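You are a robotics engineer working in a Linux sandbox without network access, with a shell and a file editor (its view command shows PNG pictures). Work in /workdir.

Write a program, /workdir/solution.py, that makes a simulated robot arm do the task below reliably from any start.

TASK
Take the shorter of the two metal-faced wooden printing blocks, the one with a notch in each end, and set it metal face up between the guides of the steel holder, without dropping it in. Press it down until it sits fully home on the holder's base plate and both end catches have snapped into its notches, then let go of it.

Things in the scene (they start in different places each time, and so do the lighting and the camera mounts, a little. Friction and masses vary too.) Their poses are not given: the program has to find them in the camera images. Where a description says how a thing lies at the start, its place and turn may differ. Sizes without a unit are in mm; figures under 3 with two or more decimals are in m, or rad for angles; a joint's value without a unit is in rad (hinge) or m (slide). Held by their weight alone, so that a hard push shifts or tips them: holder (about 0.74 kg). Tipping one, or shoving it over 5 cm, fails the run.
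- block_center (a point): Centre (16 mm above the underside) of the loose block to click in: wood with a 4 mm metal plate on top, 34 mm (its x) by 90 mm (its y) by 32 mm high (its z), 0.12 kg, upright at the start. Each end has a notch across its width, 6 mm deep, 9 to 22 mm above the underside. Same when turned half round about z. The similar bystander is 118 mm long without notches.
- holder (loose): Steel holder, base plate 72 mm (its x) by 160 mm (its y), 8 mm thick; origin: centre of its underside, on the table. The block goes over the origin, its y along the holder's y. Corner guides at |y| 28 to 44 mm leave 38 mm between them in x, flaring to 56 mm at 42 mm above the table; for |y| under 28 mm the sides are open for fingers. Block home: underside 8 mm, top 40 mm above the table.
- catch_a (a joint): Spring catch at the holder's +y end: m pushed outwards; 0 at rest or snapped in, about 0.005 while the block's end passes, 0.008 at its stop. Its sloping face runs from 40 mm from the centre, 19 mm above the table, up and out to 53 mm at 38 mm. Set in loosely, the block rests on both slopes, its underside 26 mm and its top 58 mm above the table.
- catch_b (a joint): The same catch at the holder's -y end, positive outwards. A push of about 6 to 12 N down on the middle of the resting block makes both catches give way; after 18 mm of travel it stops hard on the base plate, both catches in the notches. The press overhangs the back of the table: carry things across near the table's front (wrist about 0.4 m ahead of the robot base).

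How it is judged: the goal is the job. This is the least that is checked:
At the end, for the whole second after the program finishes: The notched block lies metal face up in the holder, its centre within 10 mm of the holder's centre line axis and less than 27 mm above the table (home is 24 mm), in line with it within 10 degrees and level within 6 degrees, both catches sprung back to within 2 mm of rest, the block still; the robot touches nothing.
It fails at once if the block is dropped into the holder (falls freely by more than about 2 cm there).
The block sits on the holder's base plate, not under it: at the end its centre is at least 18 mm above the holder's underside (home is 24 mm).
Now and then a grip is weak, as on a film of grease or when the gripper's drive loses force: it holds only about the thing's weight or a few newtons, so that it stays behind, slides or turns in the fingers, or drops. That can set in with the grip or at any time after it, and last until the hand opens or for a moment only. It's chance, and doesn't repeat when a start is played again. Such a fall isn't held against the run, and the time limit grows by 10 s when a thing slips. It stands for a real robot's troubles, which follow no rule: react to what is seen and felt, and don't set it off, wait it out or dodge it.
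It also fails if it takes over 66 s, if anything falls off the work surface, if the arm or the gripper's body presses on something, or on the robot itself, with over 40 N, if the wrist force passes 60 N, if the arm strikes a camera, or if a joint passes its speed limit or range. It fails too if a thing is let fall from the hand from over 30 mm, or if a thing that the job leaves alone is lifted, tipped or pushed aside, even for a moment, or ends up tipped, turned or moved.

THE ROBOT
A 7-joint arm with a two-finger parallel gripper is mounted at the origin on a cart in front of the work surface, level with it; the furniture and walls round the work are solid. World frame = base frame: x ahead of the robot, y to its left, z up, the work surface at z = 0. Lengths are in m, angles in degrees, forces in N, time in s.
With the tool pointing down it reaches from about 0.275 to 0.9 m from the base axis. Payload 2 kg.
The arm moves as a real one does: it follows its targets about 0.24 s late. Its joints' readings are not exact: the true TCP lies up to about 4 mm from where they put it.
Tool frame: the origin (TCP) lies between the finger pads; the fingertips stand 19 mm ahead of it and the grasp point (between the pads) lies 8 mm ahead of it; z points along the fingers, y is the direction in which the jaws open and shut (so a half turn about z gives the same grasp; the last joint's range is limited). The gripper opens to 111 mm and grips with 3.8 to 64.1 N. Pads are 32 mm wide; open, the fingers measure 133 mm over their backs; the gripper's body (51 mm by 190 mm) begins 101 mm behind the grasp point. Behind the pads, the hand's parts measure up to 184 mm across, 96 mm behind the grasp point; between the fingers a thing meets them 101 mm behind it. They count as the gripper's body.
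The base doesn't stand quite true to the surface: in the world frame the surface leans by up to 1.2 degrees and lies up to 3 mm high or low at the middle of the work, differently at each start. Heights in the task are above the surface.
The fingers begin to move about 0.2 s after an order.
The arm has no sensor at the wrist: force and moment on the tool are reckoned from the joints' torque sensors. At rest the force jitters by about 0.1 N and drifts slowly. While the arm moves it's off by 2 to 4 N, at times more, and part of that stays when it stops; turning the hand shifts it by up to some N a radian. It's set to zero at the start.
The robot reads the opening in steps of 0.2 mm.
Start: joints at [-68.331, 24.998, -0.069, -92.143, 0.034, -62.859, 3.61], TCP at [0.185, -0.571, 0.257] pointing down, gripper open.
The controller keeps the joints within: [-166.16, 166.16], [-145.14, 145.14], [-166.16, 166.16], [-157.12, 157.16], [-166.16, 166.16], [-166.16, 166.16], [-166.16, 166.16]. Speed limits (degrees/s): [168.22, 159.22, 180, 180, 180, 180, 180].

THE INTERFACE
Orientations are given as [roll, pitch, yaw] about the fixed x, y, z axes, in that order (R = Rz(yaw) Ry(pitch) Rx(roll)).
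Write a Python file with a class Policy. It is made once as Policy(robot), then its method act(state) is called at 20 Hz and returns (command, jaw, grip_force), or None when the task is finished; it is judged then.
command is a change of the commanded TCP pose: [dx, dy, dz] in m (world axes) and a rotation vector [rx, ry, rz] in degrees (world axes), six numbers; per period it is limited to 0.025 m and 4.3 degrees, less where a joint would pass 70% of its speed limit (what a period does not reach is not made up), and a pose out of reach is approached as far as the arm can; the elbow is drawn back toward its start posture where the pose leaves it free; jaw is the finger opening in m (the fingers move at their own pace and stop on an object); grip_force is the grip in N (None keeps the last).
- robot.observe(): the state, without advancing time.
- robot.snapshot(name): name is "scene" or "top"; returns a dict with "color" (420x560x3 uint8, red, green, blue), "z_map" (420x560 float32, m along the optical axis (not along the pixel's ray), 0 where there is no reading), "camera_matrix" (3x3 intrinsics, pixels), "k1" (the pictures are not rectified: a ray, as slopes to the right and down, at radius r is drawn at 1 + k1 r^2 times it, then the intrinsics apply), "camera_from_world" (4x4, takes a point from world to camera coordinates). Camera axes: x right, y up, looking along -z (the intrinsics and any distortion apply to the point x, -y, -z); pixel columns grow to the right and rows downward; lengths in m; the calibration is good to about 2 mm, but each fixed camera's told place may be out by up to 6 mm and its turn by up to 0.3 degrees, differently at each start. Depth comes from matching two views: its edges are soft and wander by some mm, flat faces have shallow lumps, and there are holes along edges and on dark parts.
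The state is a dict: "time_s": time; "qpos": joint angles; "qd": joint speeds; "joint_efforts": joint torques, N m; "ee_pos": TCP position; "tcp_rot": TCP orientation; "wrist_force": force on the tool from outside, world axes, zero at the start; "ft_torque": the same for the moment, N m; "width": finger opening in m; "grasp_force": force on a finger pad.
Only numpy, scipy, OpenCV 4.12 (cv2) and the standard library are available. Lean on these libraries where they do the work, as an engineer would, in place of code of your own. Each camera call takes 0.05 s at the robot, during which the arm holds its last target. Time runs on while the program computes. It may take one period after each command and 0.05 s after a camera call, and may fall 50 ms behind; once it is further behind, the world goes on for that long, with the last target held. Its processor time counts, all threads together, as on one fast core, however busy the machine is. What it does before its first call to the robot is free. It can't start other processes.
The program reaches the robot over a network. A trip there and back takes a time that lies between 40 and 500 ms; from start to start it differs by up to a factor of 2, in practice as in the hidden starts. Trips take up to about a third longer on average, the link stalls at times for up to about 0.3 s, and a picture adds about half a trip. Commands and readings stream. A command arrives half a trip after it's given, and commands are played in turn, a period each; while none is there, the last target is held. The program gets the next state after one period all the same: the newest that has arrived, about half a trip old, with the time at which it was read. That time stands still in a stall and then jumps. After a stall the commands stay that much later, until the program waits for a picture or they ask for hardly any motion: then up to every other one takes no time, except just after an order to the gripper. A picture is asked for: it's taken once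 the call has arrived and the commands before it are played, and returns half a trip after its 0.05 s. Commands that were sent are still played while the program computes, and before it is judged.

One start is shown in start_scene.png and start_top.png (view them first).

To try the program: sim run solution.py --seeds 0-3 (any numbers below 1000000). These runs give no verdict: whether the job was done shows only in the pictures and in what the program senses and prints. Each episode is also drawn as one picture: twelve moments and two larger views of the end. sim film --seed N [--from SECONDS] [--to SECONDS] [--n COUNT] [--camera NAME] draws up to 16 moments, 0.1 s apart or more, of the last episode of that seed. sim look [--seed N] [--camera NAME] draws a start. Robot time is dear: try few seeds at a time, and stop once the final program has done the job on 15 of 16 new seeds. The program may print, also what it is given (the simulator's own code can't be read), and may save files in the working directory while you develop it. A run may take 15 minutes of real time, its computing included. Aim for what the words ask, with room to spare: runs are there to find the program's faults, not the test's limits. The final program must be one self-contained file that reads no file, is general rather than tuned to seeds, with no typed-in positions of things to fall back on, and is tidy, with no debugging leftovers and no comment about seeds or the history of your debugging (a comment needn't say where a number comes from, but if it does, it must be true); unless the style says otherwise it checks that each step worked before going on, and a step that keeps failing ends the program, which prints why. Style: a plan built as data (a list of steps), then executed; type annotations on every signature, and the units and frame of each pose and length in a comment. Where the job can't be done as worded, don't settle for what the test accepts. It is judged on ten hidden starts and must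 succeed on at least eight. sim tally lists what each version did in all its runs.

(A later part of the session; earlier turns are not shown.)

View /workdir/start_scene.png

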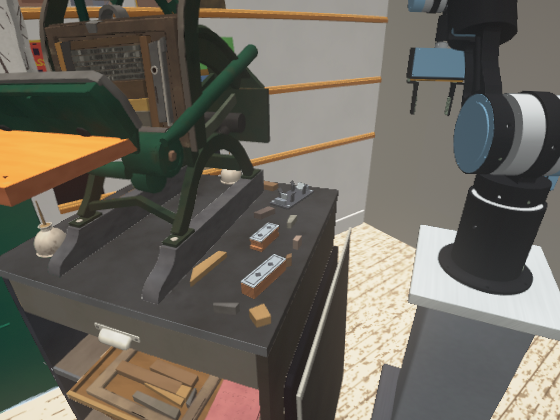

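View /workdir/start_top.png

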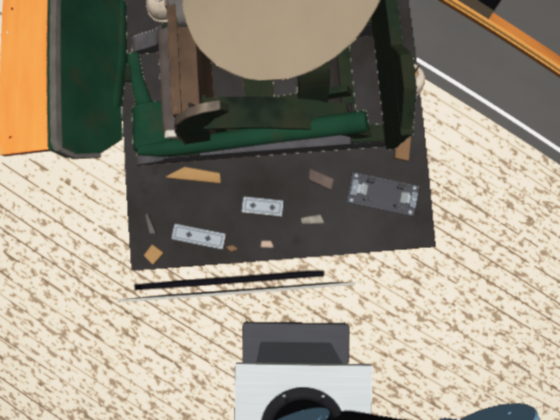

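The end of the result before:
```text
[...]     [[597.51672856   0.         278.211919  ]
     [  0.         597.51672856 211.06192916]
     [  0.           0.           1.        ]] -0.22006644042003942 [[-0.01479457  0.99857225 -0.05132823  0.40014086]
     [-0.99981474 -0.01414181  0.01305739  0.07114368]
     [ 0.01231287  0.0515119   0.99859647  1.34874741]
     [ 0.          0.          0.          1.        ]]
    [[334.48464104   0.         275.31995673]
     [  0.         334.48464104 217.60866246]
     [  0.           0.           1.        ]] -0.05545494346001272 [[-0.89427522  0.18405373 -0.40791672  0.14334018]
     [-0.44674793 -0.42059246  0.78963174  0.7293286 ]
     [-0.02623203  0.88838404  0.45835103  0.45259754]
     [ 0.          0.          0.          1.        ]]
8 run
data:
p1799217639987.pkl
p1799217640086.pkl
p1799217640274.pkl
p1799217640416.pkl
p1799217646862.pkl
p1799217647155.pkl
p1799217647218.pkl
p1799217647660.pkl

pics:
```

```bash
cd /workdir; cat > viz.py <<'E'
import numpy as np, pickle, glob, cv2
def cloud(s):
    K=s['camera_matrix'];T=np.linalg.inv(s['camera_from_world'])
    v,u=np.mgrid[0:420,0:560].astype(np.float32)
    n=cv2.undistortPointsIter(np.stack([u,v],-1).reshape(-1,1,2),K,np.array([s['k1'],0,0,0]),None,None,(3,20,1e-6)).reshape(420,560,2)
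    z=s['z_map']
    P=np.stack([n[...,0]*z,-n[...,1]*z,-z],-1)
    return P@T[:3,:3].T+T[:3,3]
def proj(s,P):
    T=s['camera_from_world'];K=s['camera_matrix']
    c=P@T[:3,:3].T+T[:3,3]
    a=c[...,0]/-c[...,2];b=c[...,1]/c[...,2]
    f=1+s['k1']*(a*a+b*b)
    return np.stack([K[0,0]*a*f+K[0,2],K[1,1]*b*f+K[1,2]],-1).astype(np.float32)
if __name__=='__main__':
  rows=[]
  for f in sorted(glob.glob('data/p*.pkl')):
    d=pickle.load(open(f,'rb'));s=d['top0'];print(f,np.linalg.inv(s['camera_from_world'])[:3,3])
    X,Y=np.meshgrid(np.arange(.62,.25,-.001),np.arange(.45,-.35,-.001),indexing='ij')
    uv=proj(s,np.stack([X,Y,0*X+.015],-1))
    c=cv2.remap(s['color'],uv,None,cv2.INTER_CUBIC)[...,::-1]
    W=cloud(s)[...,2];W[s['z_map']==0]=-1
    h=cv2.remap(W.astype(np.float32),uv,None,cv2.INTER_NEAREST)
    hc=cv2.applyColorMap(np.clip((h+.01)/.06*255,0,255).astype(np.uint8),cv2.COLORMAP_TURBO);hc[h==-1]=0
    rows.append(np.hstack([c,hc]))
  cv2.imwrite('a.png',np.vstack(rows[:4]));cv2.imwrite('b.png',np.vstack(rows[4:8]))
E
python3 viz.py
```

View /workdir/a.png

View /workdir/b.png

```text
data/p1799217639987.pkl [0.43445896 0.08429729 1.35321751]
data/p1799217640086.pkl [0.38629618 0.06695256 1.37209419]
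data/p1799217640274.pkl [0.39346956 0.05613148 1.3801946 ]
data/p1799217640416.pkl [0.41275091 0.07837117 1.35966072]
data/p1799217646862.pkl [0.38784457 0.05786565 1.37936582]
data/p1799217647155.pkl [0.40014086 0.07114368 1.34874741]
data/p1799217647218.pkl [0.41488204 0.05885289 1.38098565]
data/p1799217647660.pkl [0.42980562 0.0867784  1.35256119]
```

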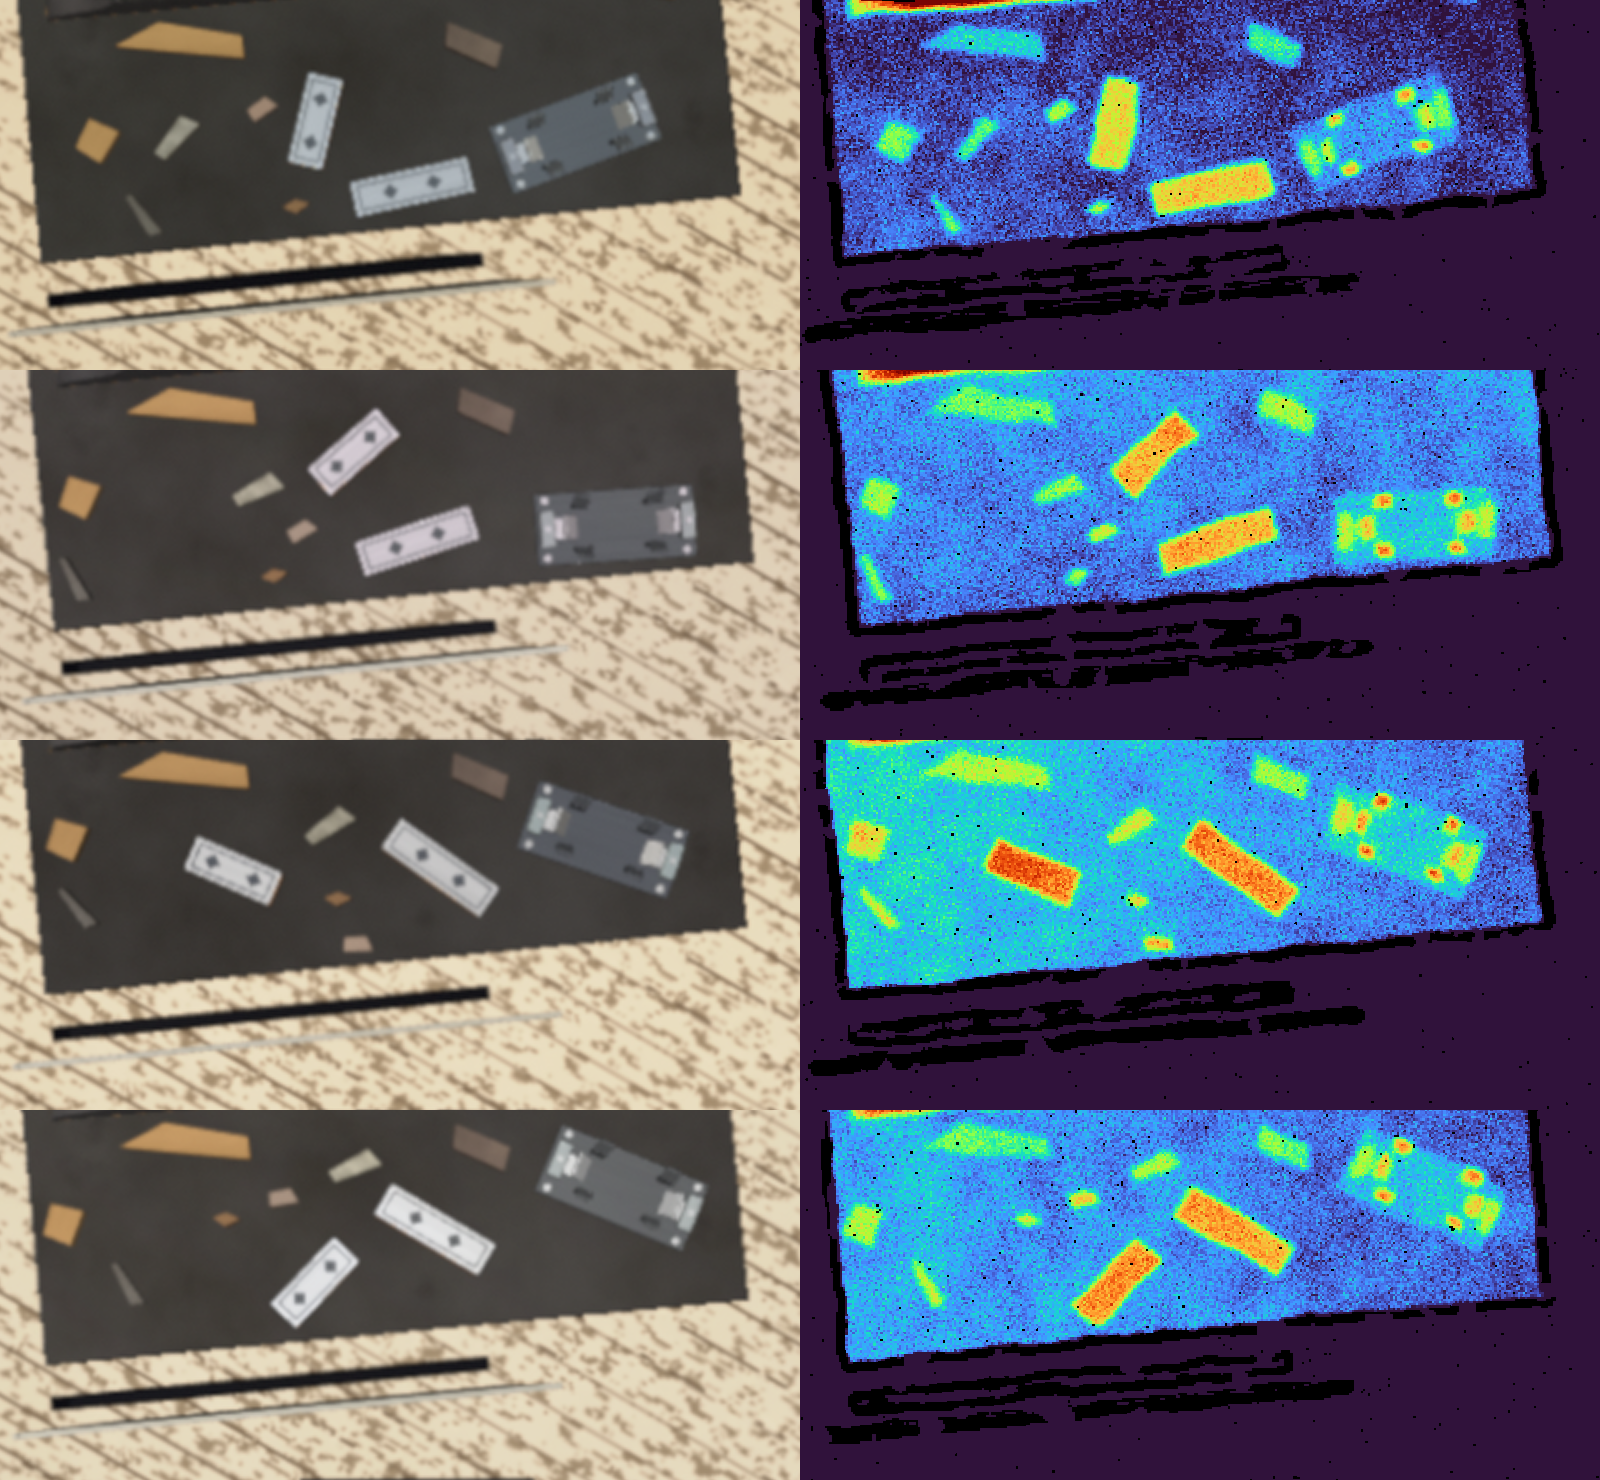

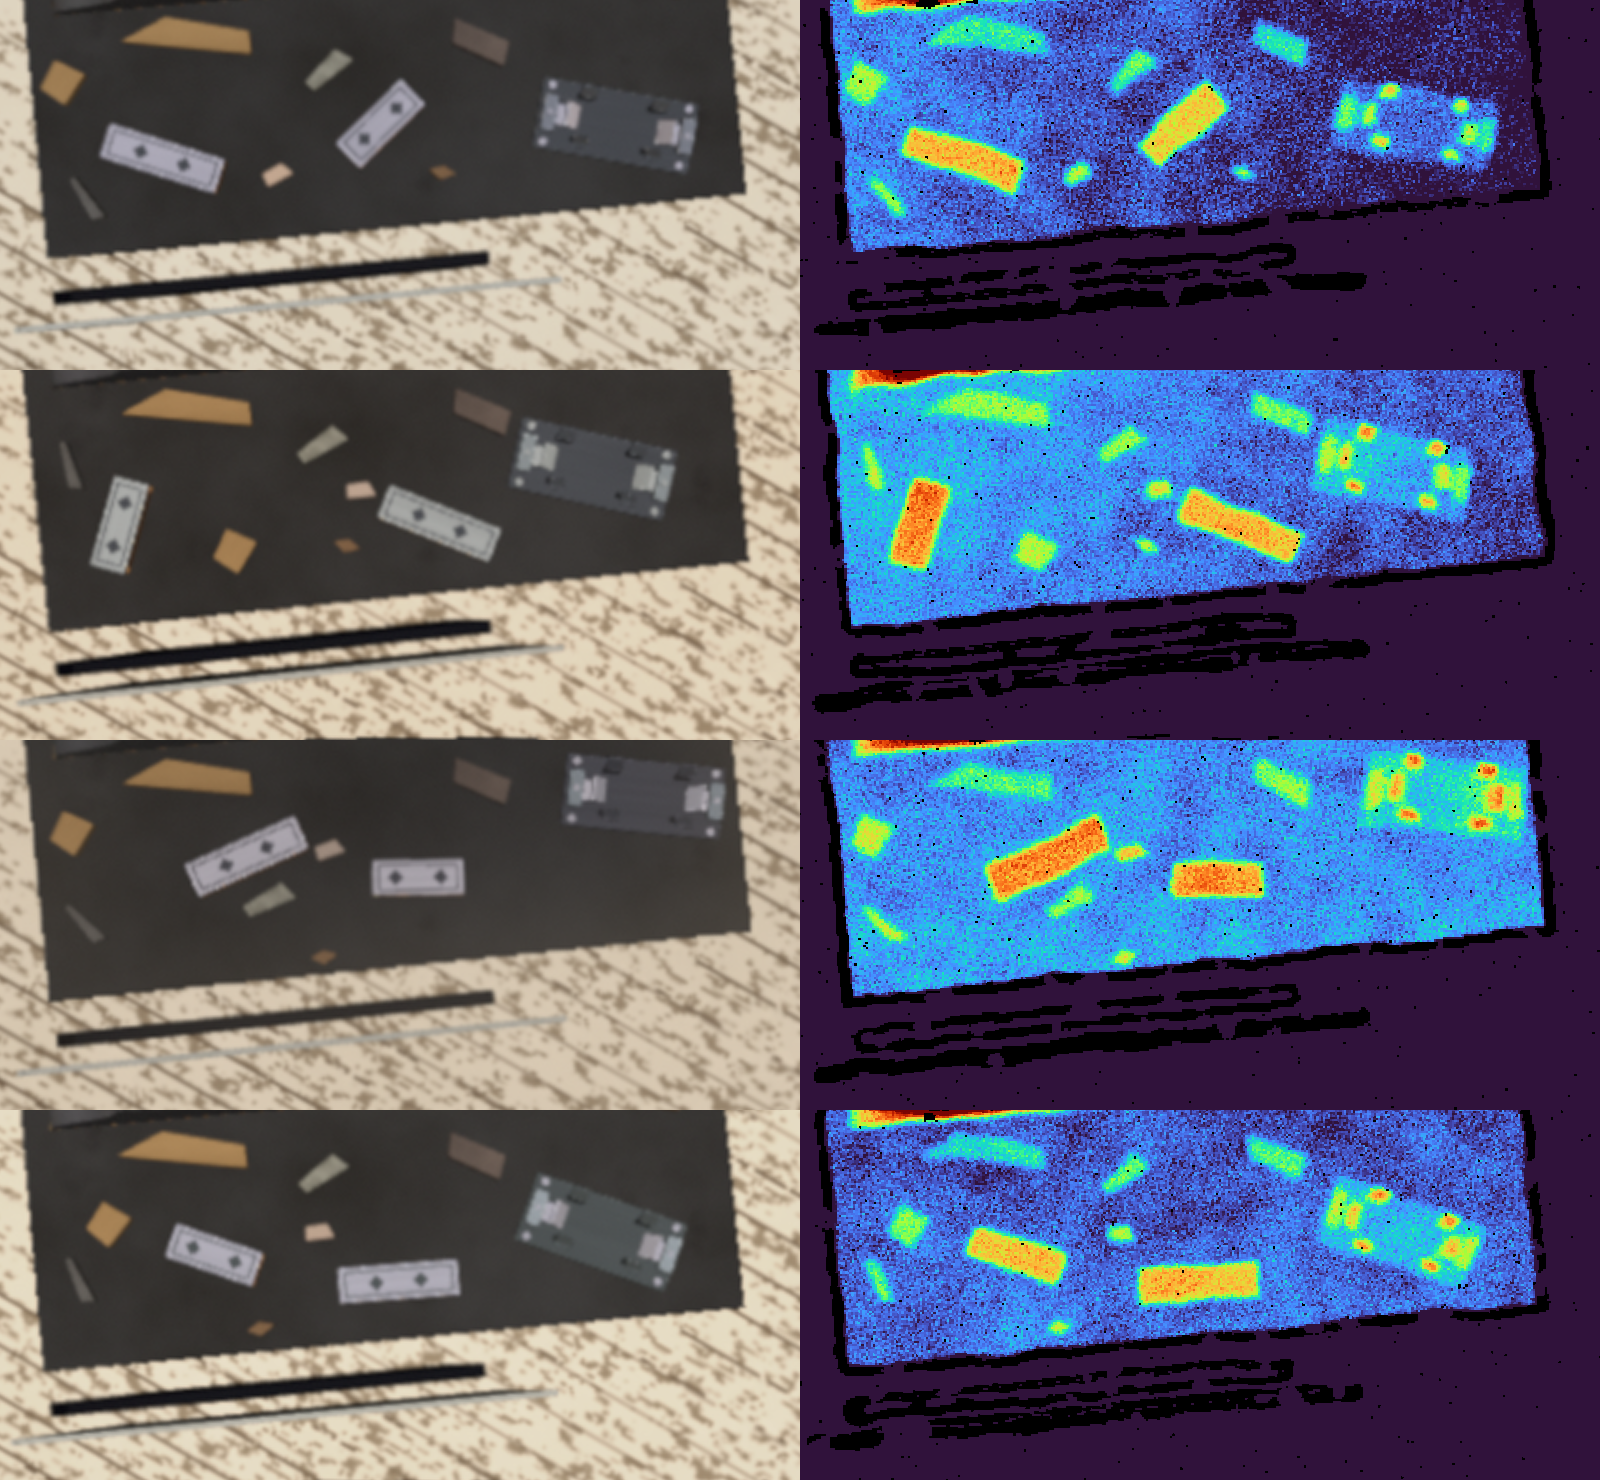

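```bash
cd /workdir; cat > viz2.py <<'E'
from viz import *
fs=sorted(glob.glob('data/p*.pkl'))
P=[]
for f in fs[:8]:
    d=pickle.load(open(f,'rb'))
    for n in('top0','scene0'):
        s=d[n];z=s['z_map'];g=cv2.dilate(z,np.ones((3,3)))-cv2.erode(z,np.ones((3,3)))
        P.append(cloud(s)[(z>0)&(g<.04)])
P=np.vstack(P)
P=P[(P[:,2]>.06)&(P[:,0]>.2)&(P[:,0]<.9)&(abs(P[:,1])<.8)]
print('min x by y (cols) and z (rows)')
ys=np.arange(-.7,.7,.05)
print('     ',' '.join('%5.2f'%y for y in ys))
for z in np.arange(.06,.9,.04):
    r=[]
    for y in ys:
        q=P[(P[:,2]>z)&(P[:,2]<z+.04)&(P[:,1]>y)&(P[:,1]<y+.05),0]
        r.append('%5.3f'%np.sort(q)[5] if len(q)>10 else '  -  ')
    print('%.2f '%z,' '.join(r))
rows=[]
for f in fs[:4]:
    d=pickle.load(open(f,'rb'))
    a=cv2.resize(d['top0']['color'][130:260,320:460,::-1],None,fx=4,fy=4,interpolation=cv2.INTER_CUBIC)
    b=cv2.resize(d['scene0']['color'][160:290,200:340,::-1],None,fx=4,fy=4,interpolation=cv2.INTER_CUBIC)
    rows.append(np.hstack([a,b]))
    print(np.abs(d['top0']['color'].astype(float)-d['top1']['color']).mean(), np.median(np.abs(d['top0']['z_map']-d['top1']['z_map'])[150:250,150:400]))
cv2.imwrite('a.png',np.vstack([np.hstack(rows[:2]),np.hstack(rows[2:])]))
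E
python3 viz2.py; sim look --seed 0 --camera x; ls pics
```

View /workdir/a.png

```text
min x by y (cols) and z (rows)
      -0.70 -0.65 -0.60 -0.55 -0.50 -0.45 -0.40 -0.35 -0.30 -0.25 -0.20 -0.15 -0.10 -0.05  0.00  0.05  0.10  0.15  0.20  0.25  0.30  0.35  0.40  0.45  0.50  0.55  0.60  0.65
0.06    -     -     -     -     -     -     -     -     -     -   0.653 0.647 0.644 0.639 0.634 0.628 0.625 0.618 0.615 0.609 0.607 0.880   -     -     -     -     -     -  
0.10    -     -     -     -     -     -     -     -     -     -     -   0.656 0.653   -     -     -     -     -   0.623 0.620 0.892   -     -     -     -     -     -     -  
0.14    -     -     -     -     -     -     -     -     -     -     -     -   0.652 0.651   -     -     -   0.629 0.625 0.627   -     -     -     -     -     -     -     -  
0.18    -     -     -     -     -     -     -     -     -     -   0.618 0.618 0.653 0.648 0.645   -   0.641 0.628 0.627 0.651 0.651   -     -     -     -     -     -     -  
0.22  0.865   -     -     -     -     -     -     -     -     -   0.617 0.620   -   0.633 0.642 0.637 0.632 0.630 0.634 0.593 0.590 0.693   -     -     -     -     -     -  
0.26  0.865   -     -   0.240   -     -     -     -     -     -   0.616 0.619 0.637 0.631 0.642 0.635 0.630 0.592 0.590 0.587 0.585 0.619   -     -     -     -     -     -  
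0.30    -     -     -   0.239   -     -     -     -     -     -   0.617 0.620   -   0.645 0.641 0.637 0.644 0.591 0.574 0.572 0.576 0.577 0.579 0.581 0.576 0.573 0.801   -  
0.34    -     -     -   0.200   -     -     -     -     -     -   0.621 0.631   -   0.616 0.624 0.588 0.581 0.576 0.574 0.576   -   0.559 0.559 0.586 0.579 0.579 0.790   -  
0.38    -     -     -   0.200   -     -     -     -     -     -   0.664 0.673 0.656 0.595 0.590 0.585 0.582 0.583 0.588 0.788   -   0.559 0.554 0.565   -     -     -     -  
0.42    -     -     -   0.200   -     -     -     -     -     -     -     -   0.597 0.594 0.593 0.597 0.607 0.590 0.586 0.784   -     -   0.560 0.570   -     -     -     -  
0.46    -     -   0.201 0.202   -     -     -     -     -     -     -     -   0.605 0.666 0.662 0.595 0.590 0.587 0.586 0.791   -     -     -     -     -     -     -     -  
0.50  0.877   -   0.201 0.201   -     -     -     -     -     -     -     -     -     -     -     -   0.610 0.587 0.587 0.797   -     -     -     -     -     -     -     -  
0.54  0.857 0.889 0.202 0.205   -     -     -     -     -     -     -     -     -     -   0.780   -   0.590 0.587 0.601   -     -     -     -     -     -     -     -     -  
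0.58  0.868   -     -     -     -     -     -     -     -     -     -     -     -     -   0.636 0.633 0.591 0.588   -     -     -     -     -     -     -     -     -     -  
0.62    -     -     -     -     -     -     -     -     -     -     -     -     -   0.651 0.634 0.637   -     -     -     -     -     -     -     -     -     -     -     -  
0.66    -     -     -     -     -     -     -     -     -     -     -     -     -   0.685   -     -     -     -     -     -     -     -     -     -     -     -     -     -  
0.70    -     -     -     -     -     -     -     -     -     -     -   0.214   -     -     -     -     -     -     -     -     -     -     -     -     -     -     -     -  
0.74    -     -     -     -     -     -     -     -     -     -   0.236 0.218 0.218   -     -     -     -     -     -     -     -     -     -     -     -     -     -     -  
0.78    -     -     -     -     -     -     -     -     -   0.210 0.216 0.218 0.216   -     -     -     -     -     -     -     -     -     -     -     -     -     -     -  
0.82    -     -     -     -     -     -     -     -     -   0.216 0.216 0.223   -     -     -     -     -     -     -     -     -     -     -     -     -     -     -     -  
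0.86    -     -     -     -     -     -     -     -     -     -     -     -     -     -     -     -     -     -     -     -     -     -     -     -     -     -     -     -  
0.36802437641723357 0.0029334426
0.3606235827664399 0.0029432774
0.3576700680272109 0.0029985905
0.34283304988662133 0.002910018
refused: cameras: scene, top
```

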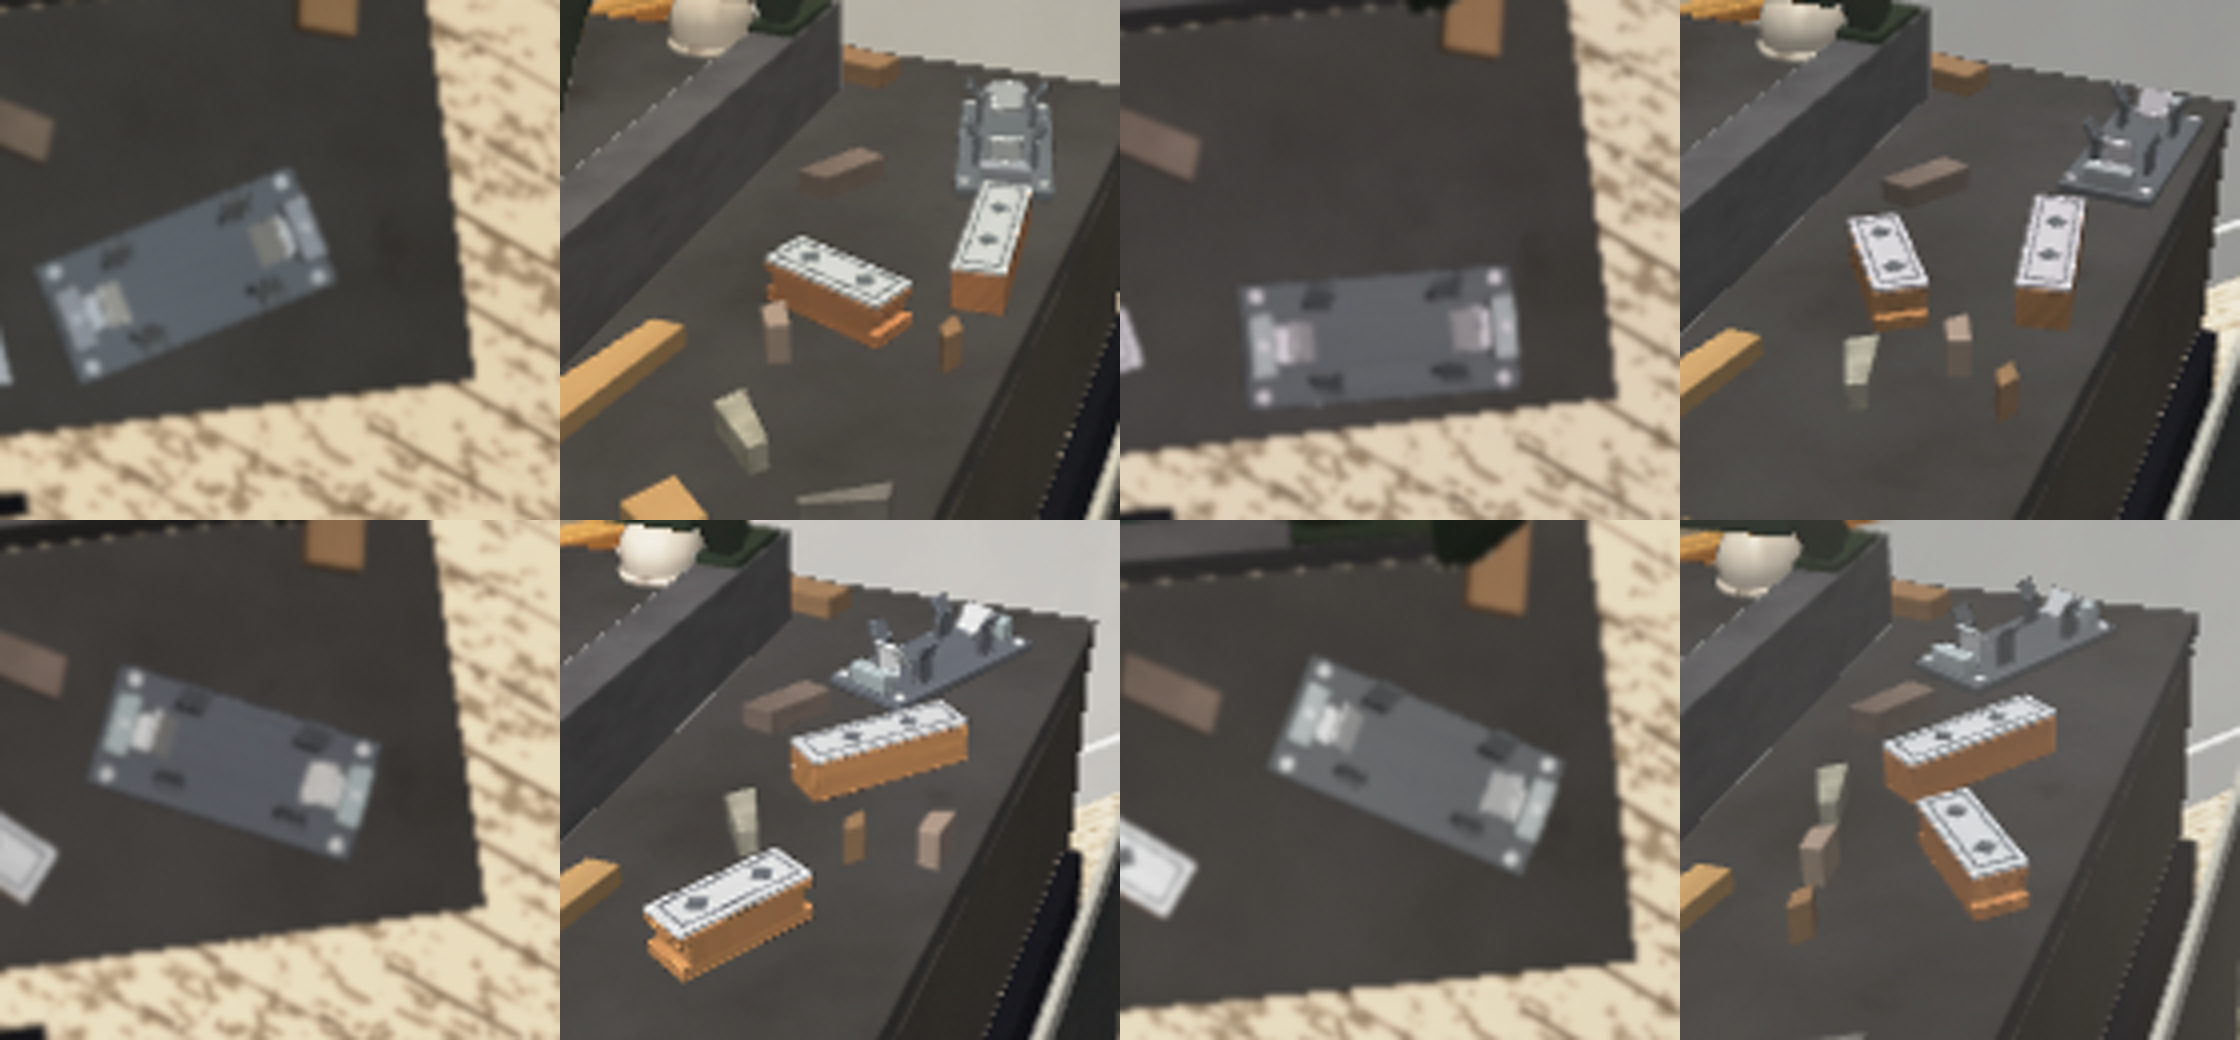

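```bash
cd /workdir; cat > probe2.py <<'E'
import numpy as np, pickle, time
from scipy.spatial.transform import Rotation as R
class Policy:
    def __init__(s, robot):
        s.r=robot; st=robot.observe(); s.st=st
        s.p=st['ee_pos'].copy(); s.R=R.from_euler('xyz',st['tcp_rot'],degrees=True)
        s.log=[]; s.snaps=[]; s.jaw=.06; s.g=s.run()
    def move(s,p,yaw,T):
        p0=s.p.copy();R0=s.R;rv=(R.from_euler('xyz',[180,0,yaw],degrees=True)*R0.inv()).as_rotvec(degrees=True)
        n=int(T*20);u=np.linspace(0,1,n+1);u=u**3*(10-15*u+6*u*u)
        for d in np.diff(u):
            s.p=s.p+(np.array(p)-p0)*d; s.R=R.from_rotvec(rv*d,degrees=True)*s.R
            yield np.r_[(np.array(p)-p0)*d,rv*d]
    def wait(s,T):
        for _ in range(int(T*20)): yield np.zeros(6)
    def snap(s):
        yield from s.wait(1.0)
        s.snaps.append(dict(top=s.r.snapshot('top'),scene=s.r.snapshot('scene'),state=s.r.observe()))
    def run(s):
        s.snaps.append(dict(top=s.r.snapshot('top'),scene=s.r.snapshot('scene'),state=s.r.observe()))
        yield from s.move([.42,-.25,.16],-90,2)
        yield from s.move([.48,-.2,.09],-90,1.2)
        yield from s.snap()
        yield from s.move([.43,.1,.09],-90,2)
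        yield from s.snap()
        yield from s.move([.43,.25,.09],0,2)
        yield from s.snap()
        s.jaw=0
        yield from s.move([.43,.25,.07],0,2)
        yield from s.snap()
        pickle.dump((s.log,s.snaps),open('data/m.pkl','wb'))
    def act(s,st):
        s.log.append((st,s.p.copy()))
        c=next(s.g,None)
        return None if c is None else (c,s.jaw,30)
E
sim run probe2.py --seeds 0
cat > v3.py <<'E'
from viz import *
log,sn=pickle.load(open('data/m.pkl','rb'))
np.set_printoptions(precision=1,suppress=True,linewidth=200)
for st,p in log[::4]: print('%.2f'%st['time_s'],p*1000,(st['ee_pos']-p)*1000,st['wrist_force'],st['tcp_rot'],'%.4f'%st['width'],st['grasp_force'],st['qpos'])
rows=[np.hstack([cv2.resize(s['top']['color'][60:360,100:500,::-1],None,fx=2,fy=2,interpolation=cv2.INTER_CUBIC),cv2.resize(s['scene']['color'][0:300,130:430,::-1],None,fx=2,fy=2,interpolation=cv2.INTER_CUBIC)]) for s in sn[1:]]
cv2.imwrite('a.png',np.vstack(rows[:3]))
E
python3 v3.py
```

View /workdir/a.png

```text
seed 0: ran (16.92 s)
  peaks (forces smoothed over 0.04 s; joint_speed as a share of its limit): {'wrist_N': 0.7, 'joint_speed': 0.31}
seed 0 drawn, picture: /workdir/pics/film_9_0.png
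1 run
0.00 [ 185.2 -570.3  257.2] [0. 0. 0.] [0. 0. 0.] [-180.    0.  -72.] 0.1112 0.0 [-68.3  25.   -0.1 -92.2   0.  -62.9   3.6]
0.61 [ 187.2 -567.5  256.3] [-2.  -2.7  0.8] [ 0.1 -0.1  0. ] [-180.    0.  -72.] 0.1112 0.0 [-68.3  25.   -0.1 -92.2   0.  -62.9   3.6]
0.81 [ 198.8 -551.7  251.5] [-13.5 -18.4   5.7] [-0.2 -0.3  0.3] [-180.     0.   -72.1] 0.0995 0.0 [-68.3  25.   -0.1 -92.2   0.  -62.8   3.7]
1.00 [ 223.5 -518.   241.3] [-34.4 -47.1  14.2] [-0.7 -0.1 -0.7] [180.    0.  -72.4] 0.0619 0.0 [-67.7  24.7  -0.1 -92.9   0.  -62.4   4.5]
1.19 [ 259.7 -468.6  226.3] [-57.9 -79.3  23.8] [-0.7  0.1 -0.5] [180.    0.  -73.5] 0.0601 0.0 [-65.7  23.9  -0.5 -95.    0.2 -61.1   7.2]
1.41 [ 302.6 -410.1  208.6] [ -72.2 -100.1   30.4] [-0.7  0.1 -0.2] [180.   -0.  -75.6] 0.0601 0.0 [-61.1  22.3  -1.  -99.3   0.4 -58.3  13.4]
1.61 [ 345.5 -351.7  190.8] [ -77.7 -109.    33.4] [-0.1 -1.1 -1.1] [180.   -0.1 -78.3] 0.0601 0.0 [ -54.7   20.8   -1.4 -104.1    0.6  -55.    22.1]
1.79 [ 381.7 -302.2  175.8] [ -74.7 -105.9   32.7] [ 0.3 -0.  -1.3] [-180.    -0.1  -81.2] 0.0601 0.0 [ -47.6   19.8   -1.5 -108.2    0.6  -51.9   31.8]
2.01 [ 406.4 -268.6  165.6] [-55.1 -78.6  25.1] [-0.6  0.  -0.3] [-179.9   -0.1  -84.5] 0.0601 0.0 [ -39.    19.6   -1.5 -111.7    0.6  -48.5   43.7]
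2.21 [ 418.  -252.7  160.8] [-33.1 -47.6  16.4] [-1.1  0.9 -0.7] [-179.9   -0.1  -87. ] 0.0601 0.0 [ -32.3   20.2   -1.4 -113.3    0.6  -46.3   52.9]
2.41 [ 420. -250.  160.] [-12.9 -18.6   7.5] [ 0.4 -0.1 -1. ] [-179.9   -0.1  -88.6] 0.0601 0.0 [ -27.8   20.9   -1.4 -113.9    0.6  -45.    59.1]
2.61 [ 422.1 -248.2  157.5] [-4.5 -5.5  5.2] [ 1.7 -0.2 -0.7] [-179.9   -0.1  -89.4] 0.0601 0.0 [ -25.6   21.5   -1.5 -114.     0.7  -44.4   61.9]
2.81 [ 432.6 -239.5  145.3] [-13.7 -11.9  15.1] [ 0.3 -0.9 -0.8] [180.   -0.1 -90. ] 0.0601 0.0 [ -25.1   21.7   -1.7 -114.     0.8  -44.2   62.7]
3.01 [ 450. -225.  125.] [-26.2 -22.8  30.6] [-0.2 -0.5 -0.8] [-180.    -0.1  -90.1] 0.0601 0.0 [ -24.4   22.4   -1.8 -114.     0.9  -43.6   63.4]
3.21 [ 467.4 -210.5  104.7] [-31.8 -27.8  37.1] [ 0.5 -0.9 -0.4] [-180.    -0.1  -90.1] 0.0601 0.0 [ -22.8   24.    -1.8 -113.9    1.   -42.1   65. ]
3.41 [ 477.9 -201.8   92.5] [-25.  -21.5  29.2] [-0.4  0.1 -1. ] [179.9  -0.  -90. ] 0.0601 0.0 [ -20.7   26.5   -1.6 -113.5    1.   -40.    67.1]
3.61 [ 480. -200.   90.] [-11.7  -9.9  13.4] [ 0.6 -1.2 -2.3] [179.9  -0.  -89.9] 0.0601 0.0 [ -18.8   28.8   -1.4 -113.1    1.   -38.3   69.1]
3.81 [ 480. -200.   90.] [-3.  -2.5  3.5] [ 0.8 -1.1 -0.7] [179.9  -0.  -89.9] 0.0601 0.0 [ -17.7   30.    -1.4 -112.7    1.1  -37.3   70.1]
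4.01 [ 480. -200.   90.] [-0.1 -0.5  1.3] [-0.1  0.5 -0.1] [-180.   -0.  -90.] 0.0601 0.0 [ -17.4   30.4   -1.5 -112.6    1.2  -37.    70.3]
4.19 [ 480. -200.   90.] [ 0.  -0.8  1. ] [ 0.1  0.8 -0.4] [-180.    -0.1  -90.1] 0.0601 0.0 [ -17.2   30.4   -1.7 -112.5    1.3  -37.    70.3]
4.41 [ 480. -200.   90.] [ 0.1 -0.5  0.5] [ 0.4  0.2 -1.4] [-180.   -0.  -90.] 0.0601 0.0 [ -17.1   30.5   -1.8 -112.5    1.5  -37.    70.2]
4.61 [ 480. -200.   90.] [ 0.1 -0.5  0.4] [ 0.4  0.  -0.8] [-180.    -0.1  -90. ] 0.0601 0.0 [ -17.    30.6   -2.  -112.4    1.6  -37.    70.1]
5.29 [ 479.6 -197.4   90. ] [ 0.6 -3.1  0.3] [ 0.1 -0.2 -0.7] [-180.    -0.1  -90. ] 0.0601 0.0 [ -16.8   30.6   -2.2 -112.4    1.8  -37.    69.9]
5.49 [ 477.1 -182.6   90. ] [  3.1 -17.6   0.3] [ 0.5 -0.8 -0.8] [-180.    -0.1  -90. ] 0.0601 0.0 [ -16.7   30.6   -2.2 -112.4    1.8  -37.    69.9]
5.69 [ 471.8 -151.1   90. ] [  7.1 -43.6  -0.6] [ 0.6 -2.  -1.2] [179.9  -0.  -90.1] 0.0601 0.0 [ -16.1   30.6   -2.4 -112.7    1.9  -36.8   70.4]
5.88 [ 464.1 -104.8   90. ] [ 11.9 -72.2  -0.2] [ 1.4 -1.8 -0.4] [179.9  -0.  -90.1] 0.0601 0.0 [ -14.    29.9   -2.7 -114.     2.2  -36.2   72. ]
6.09 [455. -50.  90.] [ 16.  -92.7   0.4] [ 1.4 -0.9 -2.2] [180.   -0.1 -90.1] 0.0601 0.0 [ -10.    28.9   -3.1 -116.2    2.6  -35.    75.2]
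6.29 [445.9   4.8  90. ] [  17.8 -100.7    0.5] [ 1.3 -0.2  0.1] [180.  -0. -90.] 0.0601 0.0 [  -4.2   27.7   -3.7 -118.6    3.   -33.8   80.1]
6.49 [438.2  51.1  90. ] [ 16.9 -92.9   0.6] [ 0.5 -0.8 -0.2] [-180.    -0.   -89.9] 0.0601 0.0 [   2.8   26.6   -4.2 -120.8    3.4  -32.7   86.1]
6.69 [432.9  82.6  90. ] [ 13.2 -71.5   0.7] [ 2.   0.  -1.3] [-180.    -0.   -89.8] 0.0601 0.0 [  10.    26.    -4.6 -122.2    3.8  -32.    92.5]
6.89 [430.4  97.4  90. ] [  7.9 -42.6   0.7] [ 0.3 -0.1  0.7] [-180.    -0.   -89.7] 0.0601 0.0 [  16.    25.8   -4.9 -122.7    4.   -31.7   97.9]
7.09 [430. 100.  90.] [  2.9 -16.2   0.7] [ 0.1  0.9 -0.3] [-180.    -0.   -89.7] 0.0601 0.0 [  19.9   25.7   -5.1 -122.8    4.1  -31.6  101.5]
7.29 [430. 100.  90.] [ 0.3 -4.4  0.8] [ 0.8 -1.2 -1.1] [-180.    -0.   -89.9] 0.0601 0.0 [  21.6   25.7   -5.2 -122.8    4.2  -31.6  103.2]
7.49 [430. 100.  90.] [ 0.4 -2.   0.6] [ 1.8 -1.1 -1. ] [-180.    -0.   -90.1] 0.0601 0.0 [  22.    25.8   -5.3 -122.7    4.3  -31.6  103.6]
7.69 [430. 100.  90.] [ 0.4 -1.2  0.3] [ 2.5  0.1 -1. ] [-180.    -0.   -90.1] 0.0601 0.0 [  22.1   25.9   -5.4 -122.6    4.4  -31.6  103.7]
7.89 [430. 100.  90.] [ 0.2 -0.7  0.3] [ 2.5  0.1 -0.9] [-180.    -0.   -90.1] 0.0601 0.0 [  22.3   25.9   -5.4 -122.6    4.4  -31.7  103.7]
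8.09 [430. 100.  90.] [ 0.1 -0.5  0.3] [ 2.5  0.3 -0.8] [-180.   -0.  -90.] 0.0601 0.0 [  22.3   25.9   -5.5 -122.6    4.5  -31.7  103.6]
8.76 [430.  101.3  90. ] [ 0.1 -1.7  0.3] [ 2.3  0.  -0.5] [180.  -0. -90.] 0.0601 0.0 [  22.4   26.    -5.6 -122.5    4.6  -31.7  103.5]
8.96 [430.  108.7  90. ] [ 0.1 -9.   0.3] [ 1.6 -0.6 -0.4] [180.   -0.  -89.9] 0.0601 0.0 [  22.4   26.    -5.6 -122.5    4.6  -31.7  103.4]
9.16 [430.  124.5  90. ] [  0.1 -22.3   0. ] [ 1.2 -0.1 -0.4] [180.   -0.1 -88. ] 0.0601 0.0 [  22.5   26.    -5.2 -122.5    4.2  -31.7  102.2]
9.36 [430.  147.6  90. ] [  0.6 -35.1  -0.2] [ 1.6  0.6 -1.3] [180.   -0.1 -82.2] 0.0601 0.0 [  22.5   25.8   -3.7 -122.5    3.   -31.8   98.8]
9.55 [430. 175.  90.] [  0.7 -46.   -0.1] [-1.6  0.2 -0.5] [180.   -0.1 -72.3] 0.0601 0.0 [  22.6   25.6   -1.3 -122.6    1.   -31.9   92.9]
9.76 [430.  202.4  90. ] [ -0.1 -52.1  -0.3] [-1.6 -0.3 -0.6] [179.9  -0.  -59.6] 0.0601 0.0 [  22.6   25.4    1.9 -122.6   -1.5  -32.1   85.2]
9.96 [430.  225.5  90. ] [ -0.3 -51.7  -0.4] [-3.5 -2.  -0.5] [179.9   0.  -45.1] 0.0601 0.0 [  22.6   25.3    5.3 -122.3   -4.2  -32.6   76.1]
10.14 [430.  241.3  90. ] [  0.1 -43.    0.5] [-4.2 -0.8 -0.7] [-180.    -0.   -30.8] 0.0601 0.0 [  22.7   25.3    8.5 -121.9   -6.7  -33.2   66.8]
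10.33 [430.  248.7  90. ] [  0.1 -28.1   0.7] [-4.6 -0.9 -0.7] [-180.    -0.1  -17.6] 0.0601 0.0 [  22.9   25.6   11.3 -121.2   -8.7  -33.8   57.9]
10.55 [430. 250.  90.] [  0.  -11.5   0.6] [-5.7 -1.4  0.1] [-180.    -0.1   -6.9] 0.0601 0.0 [  23.3   26.    13.  -120.5  -10.   -34.4   50.3]
10.76 [430. 250.  90.] [-0.1 -2.5  0.6] [-7. -2.  0.] [-180.    -0.1   -1.7] 0.0601 0.0 [  24.1   26.2   13.2 -120.   -10.2  -34.7   46.1]
10.96 [430. 250.  90.] [ 0.  -0.8  0.5] [-5.7 -1.9 -1.1] [180.   -0.1  -0.3] 0.0601 0.0 [  25.    26.4   12.3 -119.6   -9.6  -34.8   44.2]
11.16 [430. 250.  90.] [ 0.  -0.5  0.3] [-6.3 -2.5 -1.5] [180.   -0.1  -0. ] 0.0601 0.0 [  25.9   26.6   11.2 -119.3   -8.8  -34.8   43.2]
11.36 [430. 250.  90.] [ 0.1 -0.5  0.3] [-6.8 -2.7 -1.8] [180.  -0.  -0.] 0.0601 0.0 [  26.7   26.8   10.1 -119.    -8.   -34.8   42.3]
11.56 [430. 250.  90.] [ 0.1 -0.4  0.3] [-6.6 -2.6 -1.6] [180.  -0.   0.] 0.0601 0.0 [  27.5   26.9    9.1 -118.7   -7.3  -34.8   41.6]
12.26 [430.  250.   89.8] [ 0.1 -0.5  0.5] [-6.1 -2.4 -1.8] [180.  -0.  -0.] 0.0601 0.0 [  28.9   27.2    7.3 -118.2   -5.9  -34.9   40.2]
12.48 [430.  250.   88.8] [ 0.2 -0.6  1.5] [-5.8 -2.3 -1.5] [-180.    -0.1   -0. ] 0.0483 0.0 [  29.1   27.2    7.  -118.1   -5.6  -34.9   40. ]
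12.68 [430.  250.   86.7] [-0.1 -0.6  3.2] [-5.7 -2.2 -1.4] [180.  -0.  -0.] 0.0030 0.0 [  29.7   27.4    6.3 -118.    -5.1  -34.9   39.5]
12.88 [430.  250.   83.7] [-0.1 -0.5  5. ] [-5.2 -2.  -0.2] [180.  -0.   0.] 0.0004 0.0 [  30.3   27.6    5.6 -117.8   -4.6  -34.7   39. ]
13.08 [430. 250.  80.] [-0.  -0.5  6.3] [-4.7 -1.9  0.9] [180.  -0.   0.] 0.0004 0.0 [  30.8   28.     4.8 -117.7   -4.1  -34.4   38.5]
13.28 [430.  250.   76.3] [ 0.  -0.4  6.8] [-6.2 -3.8 -0.5] [180.  -0.   0.] 0.0004 0.0 [  31.3   28.4    4.2 -117.7   -3.6  -34.    38. ]
13.48 [430.  250.   73.3] [ 0.  -0.4  6.3] [-7.2 -1.5 -0.1] [180.  -0.  -0.] 0.0004 0.0 [  31.8   28.9    3.6 -117.6   -3.2  -33.5   37.6]
13.68 [430.  250.   71.2] [ 0.  -0.4  4.9] [-5.8 -2.8 -0.3] [180.  -0.  -0.] 0.0004 0.0 [  32.2   29.4    3.  -117.6   -2.7  -33.1   37.2]
13.88 [430.  250.   70.2] [ 0.1 -0.4  3.2] [-5.9 -0.8  0.6] [180.  -0.  -0.] 0.0004 0.0 [  32.6   29.7    2.5 -117.5   -2.3  -32.8   36.8]
14.08 [430. 250.  70.] [ 0.1 -0.4  1.4] [-6.4 -1.3  0.1] [180.  -0.  -0.] 0.0004 0.0 [  33.    30.     2.  -117.4   -1.9  -32.5   36.4]
14.28 [430. 250.  70.] [ 0.1 -0.4  0.6] [-6.6 -1.6  0.3] [180.  -0.  -0.] 0.0004 0.0 [  33.3   30.2    1.6 -117.4   -1.5  -32.4   36. ]
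14.48 [430. 250.  70.] [ 0.1 -0.4  0.4] [-6.3 -2.1  0.3] [180.   -0.1  -0. ] 0.0004 0.0 [  33.6   30.3    1.2 -117.3   -1.2  -32.4   35.7]
14.68 [430. 250.  70.] [ 0.2 -0.4  0.4] [-6.2 -2.  -0.2] [-180.    -0.1   -0. ] 0.0004 0.0 [  33.9   30.4    0.8 -117.2   -0.8  -32.4   35.3]
14.88 [430. 250.  70.] [ 0.3 -0.3  0.3] [-6.1 -2.3 -0.1] [-180.    -0.1   -0. ] 0.0004 0.0 [  34.2   30.4    0.5 -117.1   -0.5  -32.4   35. ]
15.08 [430. 250.  70.] [ 0.2 -0.3  0.3] [-6.4 -2.3  0.1] [-180.    -0.1   -0. ] 0.0004 0.0 [  34.4   30.5    0.2 -117.    -0.2  -32.5   34.7]
```

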